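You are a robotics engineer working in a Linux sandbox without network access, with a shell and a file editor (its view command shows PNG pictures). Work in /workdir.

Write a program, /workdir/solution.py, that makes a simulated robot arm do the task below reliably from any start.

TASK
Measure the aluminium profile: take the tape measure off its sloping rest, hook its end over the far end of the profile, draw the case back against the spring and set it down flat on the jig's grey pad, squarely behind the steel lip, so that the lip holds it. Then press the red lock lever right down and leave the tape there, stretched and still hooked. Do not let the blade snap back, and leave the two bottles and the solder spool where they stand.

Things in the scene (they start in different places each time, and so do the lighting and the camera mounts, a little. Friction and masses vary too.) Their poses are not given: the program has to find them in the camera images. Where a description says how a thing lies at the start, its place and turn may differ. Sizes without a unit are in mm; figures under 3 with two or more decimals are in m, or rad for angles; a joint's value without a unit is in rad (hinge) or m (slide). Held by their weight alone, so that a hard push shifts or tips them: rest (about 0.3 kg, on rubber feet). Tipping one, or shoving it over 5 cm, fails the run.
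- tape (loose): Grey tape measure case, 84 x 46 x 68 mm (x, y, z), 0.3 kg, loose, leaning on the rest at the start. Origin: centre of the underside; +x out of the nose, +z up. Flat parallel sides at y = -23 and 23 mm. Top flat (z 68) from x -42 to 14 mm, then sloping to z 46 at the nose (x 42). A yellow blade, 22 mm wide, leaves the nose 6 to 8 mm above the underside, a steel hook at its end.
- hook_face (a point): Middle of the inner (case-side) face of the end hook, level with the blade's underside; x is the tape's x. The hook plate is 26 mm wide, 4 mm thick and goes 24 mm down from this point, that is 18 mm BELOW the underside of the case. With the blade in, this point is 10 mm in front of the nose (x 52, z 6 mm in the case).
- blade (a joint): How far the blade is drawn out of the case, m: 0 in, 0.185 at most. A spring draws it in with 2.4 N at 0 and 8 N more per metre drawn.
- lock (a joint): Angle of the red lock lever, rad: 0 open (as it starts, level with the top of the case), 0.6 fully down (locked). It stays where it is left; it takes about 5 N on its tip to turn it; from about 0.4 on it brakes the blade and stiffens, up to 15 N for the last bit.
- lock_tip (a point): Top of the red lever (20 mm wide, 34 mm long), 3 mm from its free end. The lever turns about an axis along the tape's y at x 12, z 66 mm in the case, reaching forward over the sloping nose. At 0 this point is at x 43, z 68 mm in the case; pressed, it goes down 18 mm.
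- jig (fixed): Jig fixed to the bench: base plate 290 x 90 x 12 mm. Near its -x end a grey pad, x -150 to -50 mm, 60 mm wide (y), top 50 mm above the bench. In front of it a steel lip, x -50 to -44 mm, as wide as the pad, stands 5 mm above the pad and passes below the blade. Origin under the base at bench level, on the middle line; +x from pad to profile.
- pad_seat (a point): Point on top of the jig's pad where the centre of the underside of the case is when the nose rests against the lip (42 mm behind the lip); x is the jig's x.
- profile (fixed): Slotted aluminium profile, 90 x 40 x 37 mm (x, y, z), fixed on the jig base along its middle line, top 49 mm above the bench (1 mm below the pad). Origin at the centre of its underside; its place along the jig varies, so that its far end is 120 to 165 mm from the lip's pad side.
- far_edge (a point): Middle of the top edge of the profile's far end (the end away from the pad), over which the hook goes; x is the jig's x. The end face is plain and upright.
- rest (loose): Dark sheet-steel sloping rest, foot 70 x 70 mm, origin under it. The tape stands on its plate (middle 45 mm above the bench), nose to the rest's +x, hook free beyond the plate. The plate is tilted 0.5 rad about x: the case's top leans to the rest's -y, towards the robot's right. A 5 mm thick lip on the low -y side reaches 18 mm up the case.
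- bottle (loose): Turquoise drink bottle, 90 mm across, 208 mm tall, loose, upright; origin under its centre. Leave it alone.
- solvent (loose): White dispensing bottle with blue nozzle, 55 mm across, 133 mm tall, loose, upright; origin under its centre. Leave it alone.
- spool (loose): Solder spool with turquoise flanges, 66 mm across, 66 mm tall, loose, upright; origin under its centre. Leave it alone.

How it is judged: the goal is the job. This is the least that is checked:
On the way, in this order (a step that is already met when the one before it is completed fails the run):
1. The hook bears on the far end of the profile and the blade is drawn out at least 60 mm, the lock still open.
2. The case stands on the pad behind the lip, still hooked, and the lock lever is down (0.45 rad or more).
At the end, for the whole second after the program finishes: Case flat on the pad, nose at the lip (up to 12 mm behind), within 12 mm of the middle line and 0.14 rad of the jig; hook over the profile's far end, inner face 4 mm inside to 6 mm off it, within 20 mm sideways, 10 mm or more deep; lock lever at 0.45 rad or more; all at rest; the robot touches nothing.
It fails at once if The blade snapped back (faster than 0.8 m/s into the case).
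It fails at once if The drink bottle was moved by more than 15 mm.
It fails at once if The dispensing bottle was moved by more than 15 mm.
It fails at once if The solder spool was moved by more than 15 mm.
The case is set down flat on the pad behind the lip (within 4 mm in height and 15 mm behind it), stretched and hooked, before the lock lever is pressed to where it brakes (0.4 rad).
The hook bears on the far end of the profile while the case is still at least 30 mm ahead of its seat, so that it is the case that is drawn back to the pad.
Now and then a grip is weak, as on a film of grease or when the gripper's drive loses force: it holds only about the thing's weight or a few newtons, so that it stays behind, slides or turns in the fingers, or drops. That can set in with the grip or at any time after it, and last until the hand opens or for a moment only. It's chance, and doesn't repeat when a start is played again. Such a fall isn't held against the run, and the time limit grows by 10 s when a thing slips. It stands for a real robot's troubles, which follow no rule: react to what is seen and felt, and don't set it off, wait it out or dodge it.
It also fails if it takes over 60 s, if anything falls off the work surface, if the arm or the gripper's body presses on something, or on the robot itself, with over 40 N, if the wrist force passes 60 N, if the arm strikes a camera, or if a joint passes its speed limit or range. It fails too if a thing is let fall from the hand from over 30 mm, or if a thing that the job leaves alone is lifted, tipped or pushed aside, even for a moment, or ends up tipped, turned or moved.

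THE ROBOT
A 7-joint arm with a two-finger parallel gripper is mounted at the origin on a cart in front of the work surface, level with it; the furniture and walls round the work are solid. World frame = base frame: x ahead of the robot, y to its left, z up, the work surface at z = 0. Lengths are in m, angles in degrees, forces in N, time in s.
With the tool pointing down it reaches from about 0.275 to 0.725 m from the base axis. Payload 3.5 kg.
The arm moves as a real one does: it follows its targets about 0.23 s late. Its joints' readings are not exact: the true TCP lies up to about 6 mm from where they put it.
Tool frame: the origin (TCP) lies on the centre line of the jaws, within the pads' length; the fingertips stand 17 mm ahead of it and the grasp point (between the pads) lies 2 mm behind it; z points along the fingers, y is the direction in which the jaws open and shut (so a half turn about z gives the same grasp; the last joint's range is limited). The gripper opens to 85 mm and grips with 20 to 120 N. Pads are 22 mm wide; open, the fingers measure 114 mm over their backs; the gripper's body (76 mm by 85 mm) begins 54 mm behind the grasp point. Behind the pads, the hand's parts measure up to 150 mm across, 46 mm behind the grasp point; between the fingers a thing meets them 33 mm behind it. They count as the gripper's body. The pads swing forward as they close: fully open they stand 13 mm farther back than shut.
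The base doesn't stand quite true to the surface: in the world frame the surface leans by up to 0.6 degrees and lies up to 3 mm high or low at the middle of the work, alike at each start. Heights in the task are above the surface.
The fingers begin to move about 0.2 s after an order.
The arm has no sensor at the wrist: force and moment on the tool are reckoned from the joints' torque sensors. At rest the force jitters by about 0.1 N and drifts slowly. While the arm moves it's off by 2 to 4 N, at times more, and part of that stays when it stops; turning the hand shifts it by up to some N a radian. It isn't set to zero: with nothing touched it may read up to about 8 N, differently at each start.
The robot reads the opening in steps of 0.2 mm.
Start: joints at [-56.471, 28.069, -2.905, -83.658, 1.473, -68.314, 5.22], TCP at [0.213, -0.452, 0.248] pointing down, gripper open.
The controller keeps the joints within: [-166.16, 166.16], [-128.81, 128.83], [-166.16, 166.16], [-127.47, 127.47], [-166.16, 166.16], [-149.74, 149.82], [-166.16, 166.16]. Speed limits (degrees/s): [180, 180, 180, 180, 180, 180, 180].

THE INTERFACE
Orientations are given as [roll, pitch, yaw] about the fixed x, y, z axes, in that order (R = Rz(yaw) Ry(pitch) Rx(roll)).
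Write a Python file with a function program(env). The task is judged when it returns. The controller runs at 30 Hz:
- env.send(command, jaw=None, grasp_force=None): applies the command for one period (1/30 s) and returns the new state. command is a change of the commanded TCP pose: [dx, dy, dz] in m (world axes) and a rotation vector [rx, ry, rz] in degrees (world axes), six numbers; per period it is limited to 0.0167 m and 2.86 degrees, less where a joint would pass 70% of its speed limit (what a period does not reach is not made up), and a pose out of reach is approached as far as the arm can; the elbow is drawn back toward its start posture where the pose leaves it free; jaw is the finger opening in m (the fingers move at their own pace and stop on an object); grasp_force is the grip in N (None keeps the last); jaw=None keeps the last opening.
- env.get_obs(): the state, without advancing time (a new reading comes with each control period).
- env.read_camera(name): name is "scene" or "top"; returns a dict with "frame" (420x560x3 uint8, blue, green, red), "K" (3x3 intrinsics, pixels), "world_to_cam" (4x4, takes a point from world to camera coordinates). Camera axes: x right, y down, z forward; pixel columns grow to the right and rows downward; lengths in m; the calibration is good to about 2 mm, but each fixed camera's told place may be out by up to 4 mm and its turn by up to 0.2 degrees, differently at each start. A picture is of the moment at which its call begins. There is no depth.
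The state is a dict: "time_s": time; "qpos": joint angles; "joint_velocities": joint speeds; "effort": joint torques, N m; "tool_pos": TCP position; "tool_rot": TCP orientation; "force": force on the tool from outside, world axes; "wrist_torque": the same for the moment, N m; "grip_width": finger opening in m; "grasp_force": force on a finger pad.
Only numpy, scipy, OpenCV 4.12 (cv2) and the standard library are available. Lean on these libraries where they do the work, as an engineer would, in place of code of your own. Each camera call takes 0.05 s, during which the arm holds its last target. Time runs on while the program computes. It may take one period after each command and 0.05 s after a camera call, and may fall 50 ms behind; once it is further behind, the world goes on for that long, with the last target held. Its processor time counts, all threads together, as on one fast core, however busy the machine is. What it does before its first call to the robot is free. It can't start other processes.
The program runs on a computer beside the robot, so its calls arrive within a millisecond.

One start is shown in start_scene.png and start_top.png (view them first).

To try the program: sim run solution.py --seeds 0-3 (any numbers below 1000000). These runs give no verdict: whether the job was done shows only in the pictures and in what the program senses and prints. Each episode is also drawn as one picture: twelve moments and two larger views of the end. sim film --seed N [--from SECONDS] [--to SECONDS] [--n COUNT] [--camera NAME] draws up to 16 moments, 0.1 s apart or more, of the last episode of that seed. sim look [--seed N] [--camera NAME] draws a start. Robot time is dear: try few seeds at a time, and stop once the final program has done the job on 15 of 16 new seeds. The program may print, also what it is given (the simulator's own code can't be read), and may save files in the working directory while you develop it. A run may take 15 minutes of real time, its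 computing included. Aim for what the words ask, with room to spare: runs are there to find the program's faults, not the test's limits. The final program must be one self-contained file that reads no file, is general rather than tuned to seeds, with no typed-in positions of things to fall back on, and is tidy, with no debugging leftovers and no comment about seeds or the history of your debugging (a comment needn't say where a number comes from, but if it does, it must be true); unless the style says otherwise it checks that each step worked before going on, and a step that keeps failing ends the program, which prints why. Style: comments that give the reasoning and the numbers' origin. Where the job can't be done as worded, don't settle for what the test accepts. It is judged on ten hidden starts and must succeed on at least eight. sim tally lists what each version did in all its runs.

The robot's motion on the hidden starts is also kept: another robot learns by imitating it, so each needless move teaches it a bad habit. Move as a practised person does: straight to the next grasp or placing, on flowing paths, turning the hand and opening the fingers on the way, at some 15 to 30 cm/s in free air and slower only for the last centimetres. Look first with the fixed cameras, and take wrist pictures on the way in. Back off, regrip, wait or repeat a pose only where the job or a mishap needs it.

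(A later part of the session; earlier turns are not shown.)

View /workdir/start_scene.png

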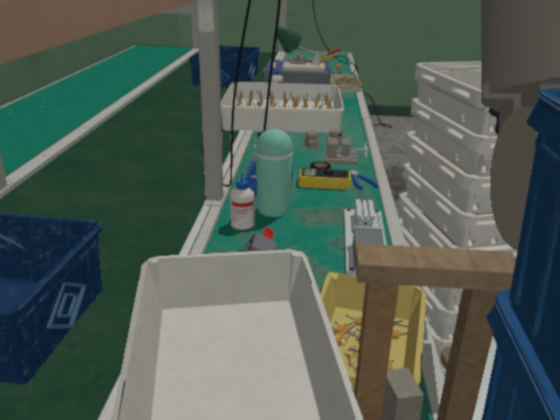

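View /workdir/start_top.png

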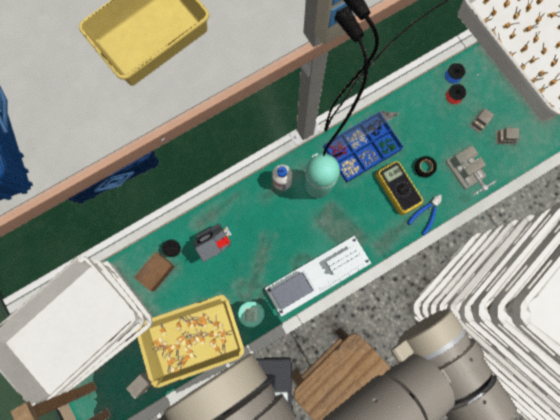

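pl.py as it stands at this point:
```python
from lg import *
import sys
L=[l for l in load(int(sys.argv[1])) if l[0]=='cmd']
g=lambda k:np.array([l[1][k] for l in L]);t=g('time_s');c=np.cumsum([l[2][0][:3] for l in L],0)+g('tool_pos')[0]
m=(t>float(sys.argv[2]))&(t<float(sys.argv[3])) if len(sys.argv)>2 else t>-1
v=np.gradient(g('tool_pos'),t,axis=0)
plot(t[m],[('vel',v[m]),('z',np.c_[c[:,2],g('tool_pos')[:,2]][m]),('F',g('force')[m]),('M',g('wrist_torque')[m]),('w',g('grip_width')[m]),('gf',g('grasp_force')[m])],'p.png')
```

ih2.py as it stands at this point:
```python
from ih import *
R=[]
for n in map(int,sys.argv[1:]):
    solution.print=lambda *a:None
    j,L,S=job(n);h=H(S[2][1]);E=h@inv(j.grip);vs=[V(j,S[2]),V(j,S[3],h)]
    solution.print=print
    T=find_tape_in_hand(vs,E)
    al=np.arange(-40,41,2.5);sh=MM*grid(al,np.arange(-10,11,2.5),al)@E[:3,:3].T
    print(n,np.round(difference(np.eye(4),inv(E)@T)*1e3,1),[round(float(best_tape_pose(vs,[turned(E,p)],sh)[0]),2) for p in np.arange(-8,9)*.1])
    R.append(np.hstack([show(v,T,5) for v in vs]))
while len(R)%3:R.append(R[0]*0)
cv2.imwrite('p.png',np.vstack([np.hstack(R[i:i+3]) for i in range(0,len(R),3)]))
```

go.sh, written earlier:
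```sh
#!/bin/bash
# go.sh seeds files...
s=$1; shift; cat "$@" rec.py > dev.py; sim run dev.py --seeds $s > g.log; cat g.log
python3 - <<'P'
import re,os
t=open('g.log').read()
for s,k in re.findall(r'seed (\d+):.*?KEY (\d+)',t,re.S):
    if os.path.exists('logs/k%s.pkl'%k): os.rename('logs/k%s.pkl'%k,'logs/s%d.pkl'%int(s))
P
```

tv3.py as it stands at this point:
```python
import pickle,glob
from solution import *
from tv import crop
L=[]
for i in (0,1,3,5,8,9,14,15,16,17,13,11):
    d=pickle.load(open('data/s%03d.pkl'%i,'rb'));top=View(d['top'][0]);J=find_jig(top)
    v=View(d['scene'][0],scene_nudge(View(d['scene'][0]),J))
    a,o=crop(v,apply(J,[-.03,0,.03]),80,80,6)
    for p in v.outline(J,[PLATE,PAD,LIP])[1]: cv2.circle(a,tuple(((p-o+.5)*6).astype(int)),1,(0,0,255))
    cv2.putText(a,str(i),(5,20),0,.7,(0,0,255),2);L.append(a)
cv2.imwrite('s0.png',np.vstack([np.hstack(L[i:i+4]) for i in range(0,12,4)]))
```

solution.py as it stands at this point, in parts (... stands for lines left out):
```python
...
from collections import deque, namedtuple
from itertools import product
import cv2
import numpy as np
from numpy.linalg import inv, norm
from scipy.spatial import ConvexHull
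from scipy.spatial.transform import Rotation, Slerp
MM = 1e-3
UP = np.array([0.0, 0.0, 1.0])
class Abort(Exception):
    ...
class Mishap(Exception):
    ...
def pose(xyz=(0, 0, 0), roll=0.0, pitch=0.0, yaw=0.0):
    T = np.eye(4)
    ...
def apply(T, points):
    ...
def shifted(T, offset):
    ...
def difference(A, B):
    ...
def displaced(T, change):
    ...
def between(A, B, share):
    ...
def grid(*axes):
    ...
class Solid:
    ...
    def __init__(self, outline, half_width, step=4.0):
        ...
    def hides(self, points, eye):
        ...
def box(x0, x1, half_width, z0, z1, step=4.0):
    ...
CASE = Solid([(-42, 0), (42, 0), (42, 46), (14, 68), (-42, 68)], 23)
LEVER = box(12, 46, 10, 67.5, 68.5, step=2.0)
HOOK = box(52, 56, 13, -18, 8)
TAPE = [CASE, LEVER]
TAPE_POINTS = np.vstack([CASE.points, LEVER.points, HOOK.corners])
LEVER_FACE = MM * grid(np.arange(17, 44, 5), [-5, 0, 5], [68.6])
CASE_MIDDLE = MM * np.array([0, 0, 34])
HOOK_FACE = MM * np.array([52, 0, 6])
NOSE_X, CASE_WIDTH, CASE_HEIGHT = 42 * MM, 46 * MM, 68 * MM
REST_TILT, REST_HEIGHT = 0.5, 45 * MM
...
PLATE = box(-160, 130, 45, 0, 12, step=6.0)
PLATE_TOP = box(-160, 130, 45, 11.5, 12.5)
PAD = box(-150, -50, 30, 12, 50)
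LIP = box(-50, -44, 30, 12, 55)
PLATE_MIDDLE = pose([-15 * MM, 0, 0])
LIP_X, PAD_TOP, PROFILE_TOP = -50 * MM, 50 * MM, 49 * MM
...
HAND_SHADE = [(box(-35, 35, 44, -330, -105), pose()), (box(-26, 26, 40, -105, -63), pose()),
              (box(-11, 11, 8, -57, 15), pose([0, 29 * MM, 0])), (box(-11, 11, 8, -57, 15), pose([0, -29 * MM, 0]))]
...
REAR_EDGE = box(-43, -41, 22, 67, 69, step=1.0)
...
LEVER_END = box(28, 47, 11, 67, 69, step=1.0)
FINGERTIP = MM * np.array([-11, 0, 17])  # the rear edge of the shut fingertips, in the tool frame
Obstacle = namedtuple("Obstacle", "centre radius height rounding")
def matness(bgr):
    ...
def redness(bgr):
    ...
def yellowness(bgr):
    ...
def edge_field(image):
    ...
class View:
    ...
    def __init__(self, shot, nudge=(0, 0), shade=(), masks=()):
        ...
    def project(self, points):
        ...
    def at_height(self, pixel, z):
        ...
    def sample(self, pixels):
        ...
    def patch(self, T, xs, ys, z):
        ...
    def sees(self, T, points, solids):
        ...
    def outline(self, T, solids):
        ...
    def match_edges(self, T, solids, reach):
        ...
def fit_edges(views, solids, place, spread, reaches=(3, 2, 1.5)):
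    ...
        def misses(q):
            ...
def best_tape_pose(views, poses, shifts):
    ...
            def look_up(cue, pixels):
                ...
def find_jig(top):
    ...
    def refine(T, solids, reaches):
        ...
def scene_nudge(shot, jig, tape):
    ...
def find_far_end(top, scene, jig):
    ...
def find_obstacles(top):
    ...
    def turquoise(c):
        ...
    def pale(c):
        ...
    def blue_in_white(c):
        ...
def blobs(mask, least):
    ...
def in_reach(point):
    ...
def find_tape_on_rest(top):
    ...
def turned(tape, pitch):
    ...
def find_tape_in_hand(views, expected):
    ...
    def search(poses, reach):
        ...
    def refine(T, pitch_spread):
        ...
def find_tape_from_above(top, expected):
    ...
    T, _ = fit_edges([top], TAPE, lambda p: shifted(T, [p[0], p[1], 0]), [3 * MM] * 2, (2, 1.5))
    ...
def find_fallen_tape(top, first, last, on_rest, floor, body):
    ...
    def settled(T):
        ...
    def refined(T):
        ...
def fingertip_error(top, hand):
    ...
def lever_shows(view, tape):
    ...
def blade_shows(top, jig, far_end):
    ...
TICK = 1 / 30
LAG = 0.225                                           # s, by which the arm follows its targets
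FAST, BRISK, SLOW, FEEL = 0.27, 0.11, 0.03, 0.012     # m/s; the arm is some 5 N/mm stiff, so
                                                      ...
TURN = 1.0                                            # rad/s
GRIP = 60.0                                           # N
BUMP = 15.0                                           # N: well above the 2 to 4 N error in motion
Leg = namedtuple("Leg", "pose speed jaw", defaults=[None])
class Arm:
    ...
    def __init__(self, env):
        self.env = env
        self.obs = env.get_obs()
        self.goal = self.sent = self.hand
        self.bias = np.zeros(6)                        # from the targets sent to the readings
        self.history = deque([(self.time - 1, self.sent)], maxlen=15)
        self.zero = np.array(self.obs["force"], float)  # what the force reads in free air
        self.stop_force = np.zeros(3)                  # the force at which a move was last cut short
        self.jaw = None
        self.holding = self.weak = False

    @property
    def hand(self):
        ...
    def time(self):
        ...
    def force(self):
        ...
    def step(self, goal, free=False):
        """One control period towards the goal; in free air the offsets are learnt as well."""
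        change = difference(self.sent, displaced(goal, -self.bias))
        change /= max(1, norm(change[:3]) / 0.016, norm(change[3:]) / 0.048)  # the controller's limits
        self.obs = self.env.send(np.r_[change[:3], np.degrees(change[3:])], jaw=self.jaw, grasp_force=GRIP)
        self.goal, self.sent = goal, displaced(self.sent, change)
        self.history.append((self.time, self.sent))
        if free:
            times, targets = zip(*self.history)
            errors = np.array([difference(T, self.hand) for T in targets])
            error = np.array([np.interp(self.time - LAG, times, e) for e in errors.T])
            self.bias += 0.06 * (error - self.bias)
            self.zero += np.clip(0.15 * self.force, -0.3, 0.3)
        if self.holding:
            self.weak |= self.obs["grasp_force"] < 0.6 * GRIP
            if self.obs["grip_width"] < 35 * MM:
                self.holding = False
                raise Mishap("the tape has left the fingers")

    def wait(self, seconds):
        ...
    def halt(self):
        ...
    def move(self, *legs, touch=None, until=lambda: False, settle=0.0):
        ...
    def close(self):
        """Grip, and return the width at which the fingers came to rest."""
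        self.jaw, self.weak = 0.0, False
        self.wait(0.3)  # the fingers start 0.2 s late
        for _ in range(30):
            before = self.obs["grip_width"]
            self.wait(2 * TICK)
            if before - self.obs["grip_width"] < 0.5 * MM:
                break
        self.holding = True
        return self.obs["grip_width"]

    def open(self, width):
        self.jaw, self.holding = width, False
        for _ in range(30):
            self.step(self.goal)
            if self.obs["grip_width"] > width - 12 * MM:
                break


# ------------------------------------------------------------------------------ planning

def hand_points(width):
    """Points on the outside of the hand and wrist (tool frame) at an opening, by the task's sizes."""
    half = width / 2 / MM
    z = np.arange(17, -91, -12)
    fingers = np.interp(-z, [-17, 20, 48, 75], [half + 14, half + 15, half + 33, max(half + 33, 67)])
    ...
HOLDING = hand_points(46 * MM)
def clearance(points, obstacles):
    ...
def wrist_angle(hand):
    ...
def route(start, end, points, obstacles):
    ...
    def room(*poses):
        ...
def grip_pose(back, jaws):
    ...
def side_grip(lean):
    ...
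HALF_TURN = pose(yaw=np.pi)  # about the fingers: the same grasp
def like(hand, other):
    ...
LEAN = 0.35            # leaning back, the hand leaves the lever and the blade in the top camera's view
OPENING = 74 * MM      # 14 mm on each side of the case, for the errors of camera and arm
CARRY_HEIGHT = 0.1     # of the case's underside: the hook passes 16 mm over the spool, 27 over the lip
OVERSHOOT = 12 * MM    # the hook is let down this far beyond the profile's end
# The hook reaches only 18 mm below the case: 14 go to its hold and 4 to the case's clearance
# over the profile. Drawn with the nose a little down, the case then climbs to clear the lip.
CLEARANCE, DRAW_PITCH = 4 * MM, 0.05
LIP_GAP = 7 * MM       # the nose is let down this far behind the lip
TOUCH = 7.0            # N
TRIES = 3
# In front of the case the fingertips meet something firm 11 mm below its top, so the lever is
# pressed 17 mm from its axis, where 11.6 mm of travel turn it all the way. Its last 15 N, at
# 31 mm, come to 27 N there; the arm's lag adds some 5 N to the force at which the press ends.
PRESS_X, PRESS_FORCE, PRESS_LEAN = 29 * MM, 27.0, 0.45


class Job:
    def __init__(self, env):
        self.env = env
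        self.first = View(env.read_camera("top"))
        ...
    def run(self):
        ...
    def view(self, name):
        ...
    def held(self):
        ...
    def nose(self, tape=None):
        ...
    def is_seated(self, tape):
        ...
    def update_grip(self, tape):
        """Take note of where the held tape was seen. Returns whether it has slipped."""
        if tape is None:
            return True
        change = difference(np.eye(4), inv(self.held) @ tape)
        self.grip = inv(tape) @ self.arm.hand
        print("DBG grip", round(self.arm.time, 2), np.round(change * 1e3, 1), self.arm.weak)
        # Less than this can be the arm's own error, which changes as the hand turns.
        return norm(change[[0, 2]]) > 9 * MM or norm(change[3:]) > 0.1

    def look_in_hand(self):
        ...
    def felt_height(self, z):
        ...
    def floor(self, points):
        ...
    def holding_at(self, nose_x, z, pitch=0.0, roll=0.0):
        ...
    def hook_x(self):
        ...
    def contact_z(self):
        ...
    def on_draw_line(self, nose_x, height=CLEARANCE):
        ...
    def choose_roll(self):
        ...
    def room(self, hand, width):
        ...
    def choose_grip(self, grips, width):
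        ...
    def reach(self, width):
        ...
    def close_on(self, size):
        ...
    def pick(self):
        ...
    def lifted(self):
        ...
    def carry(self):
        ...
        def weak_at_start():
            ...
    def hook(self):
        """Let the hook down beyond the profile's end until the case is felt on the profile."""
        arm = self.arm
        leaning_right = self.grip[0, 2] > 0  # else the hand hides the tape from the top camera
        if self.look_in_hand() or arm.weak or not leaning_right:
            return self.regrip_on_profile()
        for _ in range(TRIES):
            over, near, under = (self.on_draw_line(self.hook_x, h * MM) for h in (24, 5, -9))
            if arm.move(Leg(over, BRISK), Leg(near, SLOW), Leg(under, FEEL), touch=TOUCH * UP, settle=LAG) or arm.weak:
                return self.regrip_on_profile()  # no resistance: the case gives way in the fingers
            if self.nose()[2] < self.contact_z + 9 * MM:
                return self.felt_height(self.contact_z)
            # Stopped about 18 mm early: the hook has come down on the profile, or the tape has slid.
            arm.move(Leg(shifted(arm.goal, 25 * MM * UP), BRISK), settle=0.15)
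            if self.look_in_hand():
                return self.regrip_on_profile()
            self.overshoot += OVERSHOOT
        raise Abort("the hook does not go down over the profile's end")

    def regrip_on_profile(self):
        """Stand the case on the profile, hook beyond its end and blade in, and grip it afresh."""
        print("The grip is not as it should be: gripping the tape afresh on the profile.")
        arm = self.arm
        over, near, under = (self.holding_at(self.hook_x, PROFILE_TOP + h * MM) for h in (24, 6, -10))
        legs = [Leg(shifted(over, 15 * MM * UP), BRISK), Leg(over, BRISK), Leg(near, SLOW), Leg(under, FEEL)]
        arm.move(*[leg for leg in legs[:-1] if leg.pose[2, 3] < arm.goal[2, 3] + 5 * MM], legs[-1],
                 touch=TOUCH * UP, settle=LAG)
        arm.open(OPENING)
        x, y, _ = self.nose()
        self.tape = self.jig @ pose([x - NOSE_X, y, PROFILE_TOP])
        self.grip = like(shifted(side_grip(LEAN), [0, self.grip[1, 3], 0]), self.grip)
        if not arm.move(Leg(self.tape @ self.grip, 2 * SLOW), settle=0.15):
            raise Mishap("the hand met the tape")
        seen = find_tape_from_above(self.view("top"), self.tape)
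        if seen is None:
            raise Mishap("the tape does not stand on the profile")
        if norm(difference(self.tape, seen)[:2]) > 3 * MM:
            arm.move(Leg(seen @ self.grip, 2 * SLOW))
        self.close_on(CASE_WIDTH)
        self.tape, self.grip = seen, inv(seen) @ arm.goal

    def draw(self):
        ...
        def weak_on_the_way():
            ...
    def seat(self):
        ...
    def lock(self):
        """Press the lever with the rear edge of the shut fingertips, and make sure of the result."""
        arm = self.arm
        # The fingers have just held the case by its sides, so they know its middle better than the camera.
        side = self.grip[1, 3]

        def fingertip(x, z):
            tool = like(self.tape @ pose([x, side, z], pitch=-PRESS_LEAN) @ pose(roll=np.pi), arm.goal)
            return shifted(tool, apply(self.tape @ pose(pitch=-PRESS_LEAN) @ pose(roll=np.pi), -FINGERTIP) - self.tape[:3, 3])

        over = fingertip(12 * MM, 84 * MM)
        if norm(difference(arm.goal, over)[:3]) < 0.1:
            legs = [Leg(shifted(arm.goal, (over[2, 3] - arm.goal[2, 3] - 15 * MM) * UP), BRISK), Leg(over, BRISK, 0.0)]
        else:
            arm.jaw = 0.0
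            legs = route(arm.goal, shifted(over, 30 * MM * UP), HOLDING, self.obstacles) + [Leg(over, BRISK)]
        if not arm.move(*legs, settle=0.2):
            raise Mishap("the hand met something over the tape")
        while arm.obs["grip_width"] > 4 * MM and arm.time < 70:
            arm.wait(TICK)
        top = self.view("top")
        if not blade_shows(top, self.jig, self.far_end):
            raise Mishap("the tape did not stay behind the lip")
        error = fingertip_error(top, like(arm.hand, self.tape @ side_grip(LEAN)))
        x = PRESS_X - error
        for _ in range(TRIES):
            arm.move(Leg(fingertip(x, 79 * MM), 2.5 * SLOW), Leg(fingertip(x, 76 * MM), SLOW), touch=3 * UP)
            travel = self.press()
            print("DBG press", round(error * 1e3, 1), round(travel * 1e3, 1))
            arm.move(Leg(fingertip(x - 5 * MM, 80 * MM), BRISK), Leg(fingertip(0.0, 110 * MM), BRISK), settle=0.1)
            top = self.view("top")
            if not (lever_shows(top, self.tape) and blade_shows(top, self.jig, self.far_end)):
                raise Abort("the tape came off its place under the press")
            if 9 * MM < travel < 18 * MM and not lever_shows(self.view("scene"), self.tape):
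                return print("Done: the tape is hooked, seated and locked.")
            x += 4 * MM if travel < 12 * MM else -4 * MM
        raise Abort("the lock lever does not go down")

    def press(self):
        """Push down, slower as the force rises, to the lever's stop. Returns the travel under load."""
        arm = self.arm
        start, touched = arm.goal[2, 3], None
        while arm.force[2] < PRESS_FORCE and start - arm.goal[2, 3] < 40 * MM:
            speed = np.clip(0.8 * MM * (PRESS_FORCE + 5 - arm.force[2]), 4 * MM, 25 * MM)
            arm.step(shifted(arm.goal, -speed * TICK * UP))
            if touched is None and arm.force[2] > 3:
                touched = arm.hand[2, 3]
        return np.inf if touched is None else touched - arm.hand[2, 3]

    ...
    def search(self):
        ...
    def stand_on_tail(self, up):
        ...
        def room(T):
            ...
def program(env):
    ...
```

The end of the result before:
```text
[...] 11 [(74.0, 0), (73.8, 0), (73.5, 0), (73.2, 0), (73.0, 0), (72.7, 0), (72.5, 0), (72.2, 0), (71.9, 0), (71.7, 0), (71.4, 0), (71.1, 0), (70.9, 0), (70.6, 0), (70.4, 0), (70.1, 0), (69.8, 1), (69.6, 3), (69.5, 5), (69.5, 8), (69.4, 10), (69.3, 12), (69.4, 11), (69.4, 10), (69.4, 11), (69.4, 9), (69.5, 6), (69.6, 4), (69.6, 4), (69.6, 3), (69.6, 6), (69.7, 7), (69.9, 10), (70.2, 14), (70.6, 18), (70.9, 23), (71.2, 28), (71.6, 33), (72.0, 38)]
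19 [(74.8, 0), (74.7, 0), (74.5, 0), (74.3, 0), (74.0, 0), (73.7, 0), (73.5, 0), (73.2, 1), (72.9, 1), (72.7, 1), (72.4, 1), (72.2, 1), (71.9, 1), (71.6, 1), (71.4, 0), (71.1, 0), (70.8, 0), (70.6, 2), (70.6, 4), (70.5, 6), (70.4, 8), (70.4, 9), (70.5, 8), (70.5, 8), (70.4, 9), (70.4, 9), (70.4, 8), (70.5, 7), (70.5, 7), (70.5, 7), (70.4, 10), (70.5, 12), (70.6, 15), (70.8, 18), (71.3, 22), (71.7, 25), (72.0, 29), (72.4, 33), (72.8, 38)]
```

```bash
cd /workdir; python3 pl.py 11 3 21; cp p.png p1.png; python3 ih2.py 11 8 10 19 6 3
```

View /workdir/p1.png

View /workdir/p.png

```text
DBG near 0.78 [ 3.8 -7.2 -3.8 -0.  53.8  0. ]
11 [ 7.  -7.2 -4.2 -0.   0.1  0. ] [0.47, 0.41, 0.57, 0.6, 0.61, 0.71, 0.74, 0.72, 0.78, 0.8, 0.73, 0.72, 0.64, 0.6, 0.59, 0.54, 0.64]
DBG near 0.86 [-0.7 -3.   2.6  0.  75.8  0. ]
8 [ 3.3 -2.8  1.1  0.   0.  -0. ] [0.48, 0.48, 0.54, 0.58, 0.66, 0.7, 0.8, 0.85, 0.86, 0.88, 0.86, 0.66, 0.66, 0.61, 0.6, 0.67, 0.68]
DBG near 0.81 [ 0.1 -1.2  4.  -0.  22.8 -0. ]
10 [ 1.4 -1.3  4.1 -0.   0.1  0. ] [0.4, 0.37, 0.46, 0.54, 0.58, 0.63, 0.75, 0.79, 0.81, 0.74, 0.7, 0.61, 0.59, 0.57, 0.56, 0.59, 0.66]
DBG near 0.79 [-3.9  1.5  1.5 -0.  12.2 -0. ]
19 [-3.2  1.5  1.4 -0.   0.  -0. ] [0.42, 0.43, 0.51, 0.58, 0.62, 0.64, 0.66, 0.69, 0.79, 0.74, 0.71, 0.68, 0.68, 0.56, 0.57, 0.63, 0.66]
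DBG near 0.9 [-1.5 -1.2  4.2 -0.  43.  -0. ]
6 [ 0.8 -1.3  5.5 -0.   0.  -0. ] [0.42, 0.57, 0.62, 0.67, 0.69, 0.76, 0.73, 0.84, 0.9, 0.9, 0.85, 0.85, 0.62, 0.66, 0.63, 0.63, 0.68]
DBG near 0.89 [ 3.6 -3.1  3.7  0.  15.6  0. ]
3 [ 4.4 -3.1  3.7  0.   0.  -0. ] [0.46, 0.46, 0.55, 0.61, 0.63, 0.68, 0.77, 0.82, 0.89, 0.87, 0.87, 0.65, 0.66, 0.64, 0.67, 0.67, 0.68]
```

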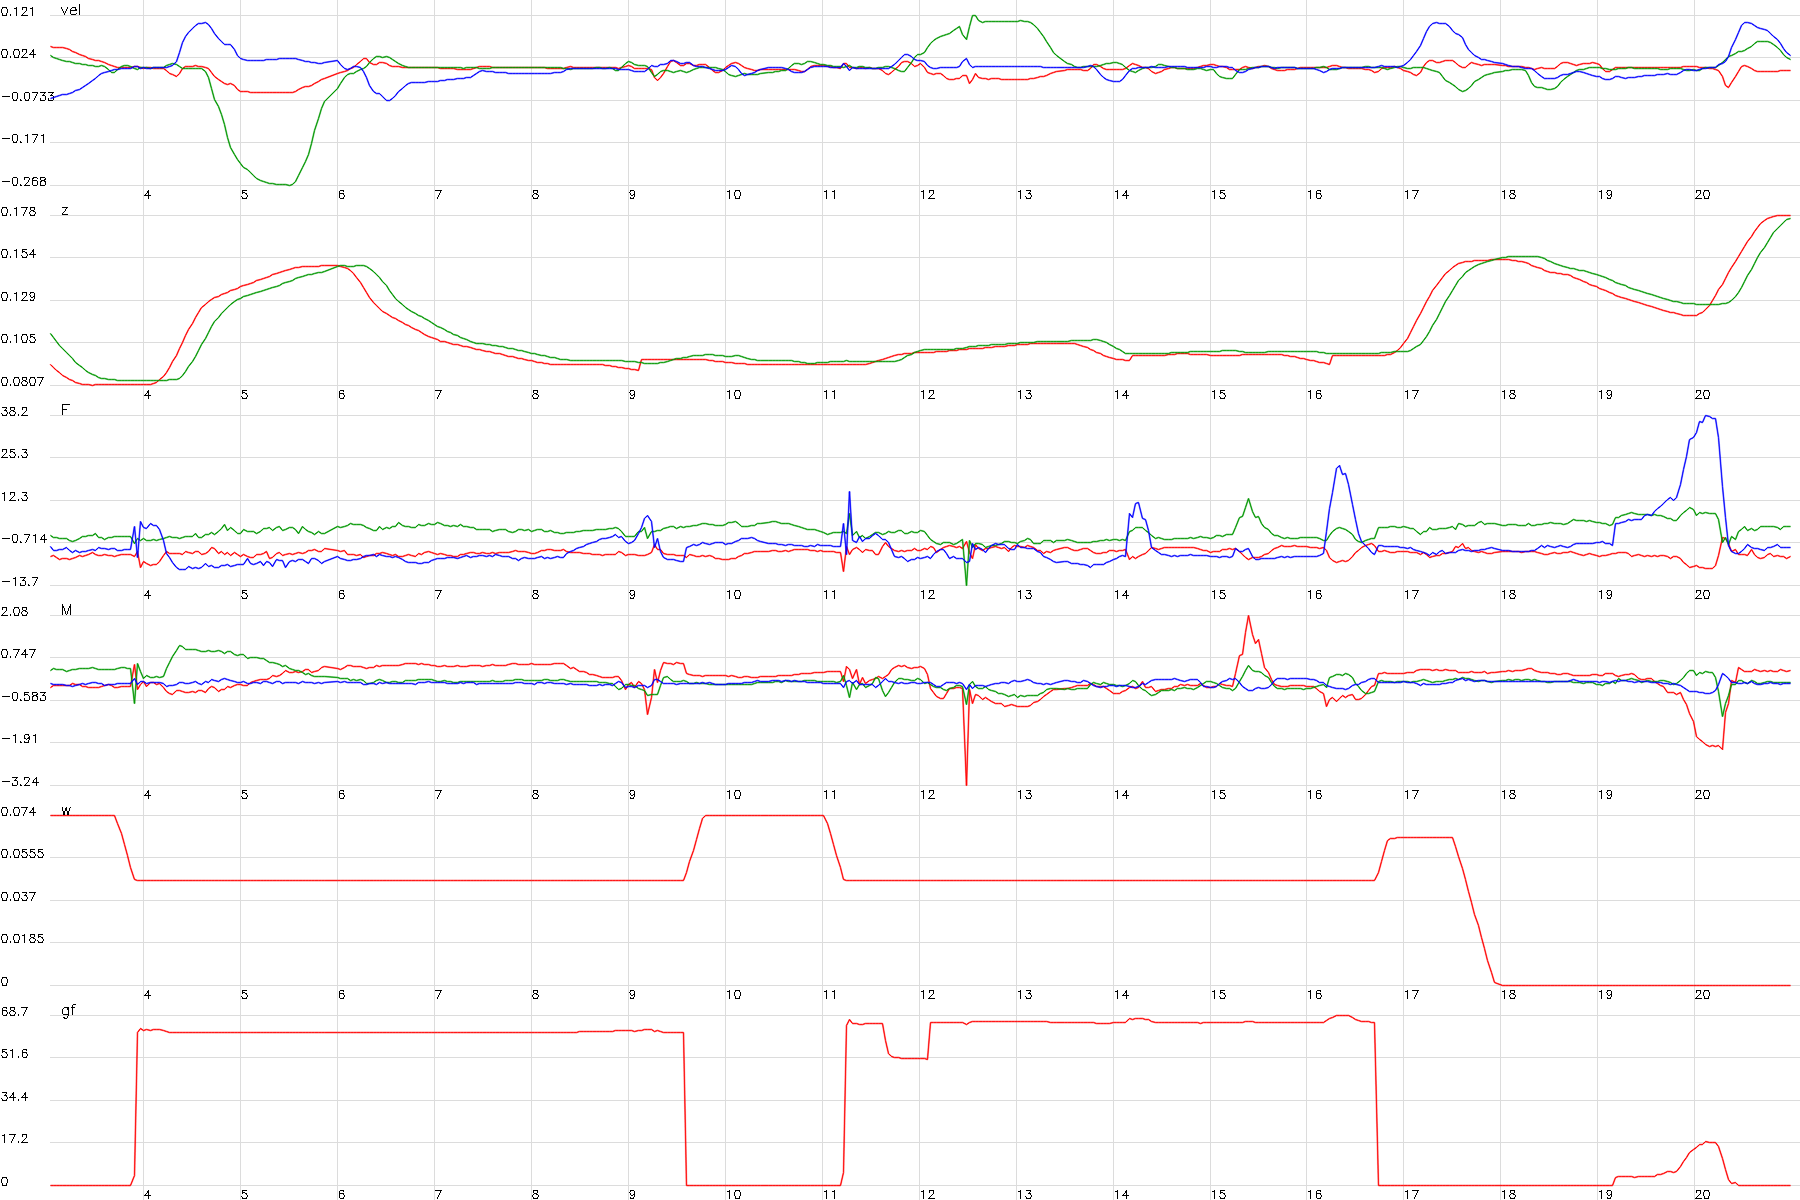

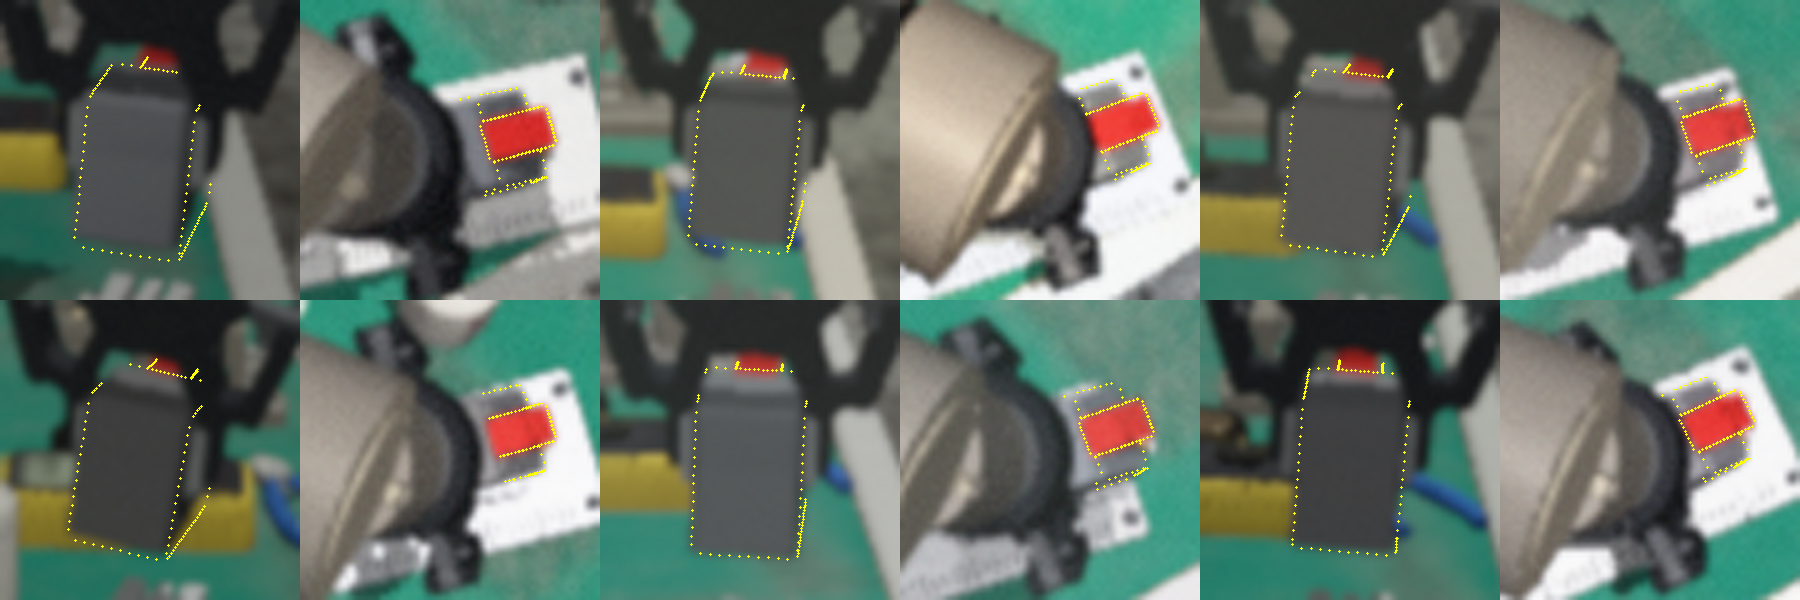

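```bash
cd /workdir; python3 - <<'E'
s=open('solution.py').read()
def cut(a,b,new):
    global s
    i=s.index(a);j=s.index(b,i) if b else len(s);s=s[:i]+new+s[j:]
def rep(a,b):
    global s
    assert a in s,a
    s=s.replace(a,b)
cut("# In front of the case the","PRESS_X,","""# In front of the case the fingertips meet something firm 11 mm below its top, so the lever is
# pressed 17 mm from its axis, where 11.6 mm of travel turn it all the way. There it takes
# about 18 N to bring it to its stop; the arm's lag adds up to 10 N to the force asked for.
""")
rep("29 * MM, 27.0, 0.45","29 * MM, 24.0, 0.45")
rep("np.clip(0.8 * MM * (PRESS_FORCE + 5 - arm.force[2]), 4 * MM, 25 * MM)","np.clip(MM * (PRESS_FORCE - arm.force[2]), 5 * MM, 22 * MM)")
rep("        return np.inf if touched is None else touched - arm.hand[2, 3]","        travel = np.inf if touched is None else touched - arm.hand[2, 3]\n        arm.halt()\n        return travel")
rep("Leg(fingertip(x - 5 * MM, 80 * MM), BRISK)","Leg(fingertip(x, 80 * MM), BRISK)")
rep("(24, 5, -9)","(24, 5, -14)");rep("(24, 6, -10)","(24, 6, -14)")
rep("norm(change[[0, 2]]) > 9 * MM","norm(change[[0, 2]]) > 11 * MM")
rep('self.weak |= self.obs["grasp_force"] < 0.6 * GRIP','# A sound grip\'s force stays within a few per cent, whatever the load.\n            self.weak |= self.obs["grasp_force"] < 0.87 * self.full_force')
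rep("        self.holding = True\n",'        self.holding, self.full_force = True, np.clip(self.obs["grasp_force"], 0.8 * GRIP, GRIP)\n')
rep("        self.holding = self.weak = False\n","        self.holding = self.weak = False\n        self.full_force = GRIP                         # on a pad, when the grip was new\n")
cut("    def open(self","# ------------------------------------------------------------------------------ planning",'''    def await_jaw(self, tolerance):
        for _ in range(30):
            if abs(self.obs["grip_width"] - self.jaw) < tolerance:
                break
            self.wait(TICK)

    def open(self, width):
        self.jaw, self.holding = width, False
        self.await_jaw(12 * MM)


''')
rep('''        while arm.obs["grip_width"] > 4 * MM and arm.time < 70:
            arm.wait(TICK)
''','''        arm.await_jaw(4 * MM)
''')
rep("self.tape, self.grip = seen, inv(seen) @ arm.goal","self.tape, self.grip = seen, inv(seen) @ arm.hand")
open('solution.py','w').write(s)
E
cat > mkf.py <<'E'
import pickle,sys
F={}
for a in sys.argv[1:]:
    n,t,d,w=a.split(':');c=pickle.load(open('data/s%03d.pkl'%int(n),'rb'))['top'][0]
    F['%05d'%(int(abs(c['world_to_cam'][0,3])*1e7)%100000)]=(float(t),int(d),float(w)/1e3)
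open('fault.py','w').write('''
_F=%r
_prog0=program
class _Fault:
    def __init__(s,e): s.e=e;s.f=None;s.t0=None;s.n=0
    def get_obs(s): return s.e.get_obs()
    def read_camera(s,n):
        c=s.e.read_camera(n)
        if s.f is None: s.f=_F['%%05d'%%(int(abs(c['world_to_cam'][0,3])*1e7)%%100000)]
        return c
    def send(s,c,jaw=None,grasp_force=None):
        o=s.e.get_obs()
        if s.t0 is None and o['grasp_force']>30: s.t0=o['time_s']
        if s.t0 and o['time_s']>s.t0+s.f[0] and s.n<s.f[1]:
            if not s.n: print('FAULT',o['time_s'],s.f)
            s.n+=1;jaw=s.f[2]
        return s.e.send(c,jaw=jaw,grasp_force=grasp_force)
def program(env): _prog0(_Fault(env))
'''%F)
E
python3 mkf.py 12:0.75:9:56 13:1.1:9:56 15:0.9:2:48 18:0.15:14:56; ./go.sh 12,13,15,18 solution.py fault.py
```

```text
seed 12: ran (27.42 s, 5.8 s of it while the program computed)
  peaks (forces smoothed over 0.04 s; joint_speed as a share of its limit): {'wrist_N': 35.74, 'joint_speed': 0.54}
  printed:
    KEY 48128
    DBG rest 1.01
    DBG far 0.088 0.0
    DBG room 0.04076264444123798 -0.7361712313910617
    FAULT 4.8167 (0.75, 9, 0.056)
    Mishap: the tape has left the fingers.
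    DBG fallen 8 [0.86 0.86 0.79 0.74 0.58 0.9 ] [ 0.57  -0.019  0.045] [ 0.5  -0.   -0.68]
    DBG room 0.032787281178527736 -0.7156462117420607
    DBG stop 13.49 False True [-8.5 -0.1 20.8]
    Mishap: the hand met something on its way to the tape.
    DBG fallen 6 [0.67 0.68 0.69 0.49 0.61 0.75] [ 0.573 -0.016  0.045] [ 0.5  0.  -0.6]
    DBG room 0.040762644441237963 -0.6384245930887187
    DBG stop 21.16 False True [-6.4 -1.5 16. ]
    Mishap: the hand met something on its way to the tape.
    DBG fallen 6 [0.79 0.62 0.55 0.51 0.5  0.27] [ 0.548 -0.074  0.023] [-1.57  0.   -0.67]
    The tape lies on the bench: standing it on its tail.
    DBG room -0.023070576596274962 -0.5815651347411078
    Stopped: there is no room for the hand round the tape.
seed 13: ran (21.39 s, 0.29 s of it while the program computed)
  peaks (forces smoothed over 0.04 s; joint_speed as a share of its limit): {'wrist_N': 29.12, 'joint_speed': 0.42}
  printed:
    KEY 46537
    DBG rest 0.99
    DBG far 0.073 0.0
    DBG room 0.0426230255714944 -0.2281687665821424
    DBG stop 4.33 False False [ 0.7 -1.3 -0.6]
    The grip is weak: putting the tape back to grip it afresh.
    FAULT 5.1583 (1.1, 9, 0.056)
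    DBG near 0.84 [-5.7 -0.7  4.1 -0.  63.   0. ]
    DBG grip 8.62 [-2.4 -0.7  5.  -0.   0.3  0. ] False
    DBG stop 10.36 True False [-1.3  1.9  8.7]
    DBG felt [78.8 -2.7 51.7] 0.049
    DBG above 0.97 [0.5 0.6 0. ]
    DBG grip 12.66 [ 0.5  0.6  0.   0.  -0.   0. ] False
    DBG stop 13.81 False False [-2.6  7.2  2.8]
    DBG lip True [-51.8  -1.   50.9] [-2.6  7.2  2.8]
    DBG stop 14.81 True False [-2.1  0.9 11.4]
    DBG pad [-51.9   0.4  49.9]
    DBG felt [-51.9   0.4  49.9] 0.05
    DBG press -2.0 12.3
    Done: the tape is hooked, seated and locked.
seed 15: ran (21.5 s, 0.32 s of it while the program computed)
  peaks (forces smoothed over 0.04 s; joint_speed as a share of its limit): {'wrist_N': 30.56, 'joint_speed': 0.41}
  printed:
    KEY 10276
    DBG rest 1.04
    DBG far 0.096 0.0
    DBG room 0.0426230255714944 -0.34716074507700834
    FAULT 5.1167 (0.9, 2, 0.048)
    DBG near 0.77 [-2.4 -2.  -2.9  0.  58.3  0. ]
    DBG grip 6.38 [ 0.4 -2.  -3.1  0.   0.2 -0. ] True
    The grip is not as it should be: gripping the tape afresh on the profile.
    DBG stop 8.02 True False [-1.8  1.2  7.4]
    DBG above 0.98 [-4.9 -0.6  0. ]
    DBG above 0.88 [ 1.2 -0.7  0.1]
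    DBG grip 12.6 [ 1.2 -0.7  0.1  0.  -0.   0. ] False
    DBG stop 13.85 False False [-3.5  8.1  0.8]
    DBG lip True [-51.1  -0.8  50.9] [-3.5  8.1  0.8]
    DBG stop 14.82 True False [-1.5 -0.8  7.1]
    DBG pad [-51.6  -0.2  49.3]
    DBG felt [-51.6  -0.2  49.3] 0.05
    DBG press -5.0 12.2
    Done: the tape is hooked, seated and locked.
seed 18: ran (22.03 s, 0.3 s of it while the program computed)
  peaks (forces smoothed over 0.04 s; joint_speed as a share of its limit): {'wrist_N': 32.1, 'joint_speed': 0.4}
  printed:
    KEY 41097
    DBG rest 0.95
    DBG far 0.114 0.0
    DBG room 0.042623025571494395 -0.0040779916557004275
    FAULT 3.9667 (0.15, 14, 0.056)
    DBG stop 4.2 False False [ 0.8  2.6 -1.3]
    The grip is weak: putting the tape back to grip it afresh.
    DBG near 0.79 [-6.   0.6  3.8 -0.  31.6  0. ]
    DBG grip 8.63 [-4.3  0.4  4.3 -0.   0.   0. ] False
    DBG stop 10.37 True False [-2.1  2.7  8.5]
    DBG felt [119.6  -2.6  51.5] 0.049
    DBG above 0.97 [ 1.  -0.3  0.1]
    DBG grip 13.03 [ 1.  -0.3  0.1  0.  -0.  -0. ] False
    DBG stop 14.35 False False [-2.2  7.6  2.9]
    DBG lip True [-50.3  -1.2  50.6] [-2.2  7.6  2.9]
    DBG stop 15.32 True False [-2.9  1.8 10. ]
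    DBG pad [-50.9   0.2  49.3]
    DBG felt [-50.9   0.2  49.3] 0.05
    DBG press -5.0 12.0
    Done: the tape is hooked, seated and locked.
seed 12 drawn, picture: /workdir/pics/film_47_12.png
seed 13 drawn, picture: /workdir/pics/film_47_13.png
seed 15 drawn, picture: /workdir/pics/film_47_15.png
seed 18 drawn, picture: /workdir/pics/film_47_18.png
4 run
archived 4
```

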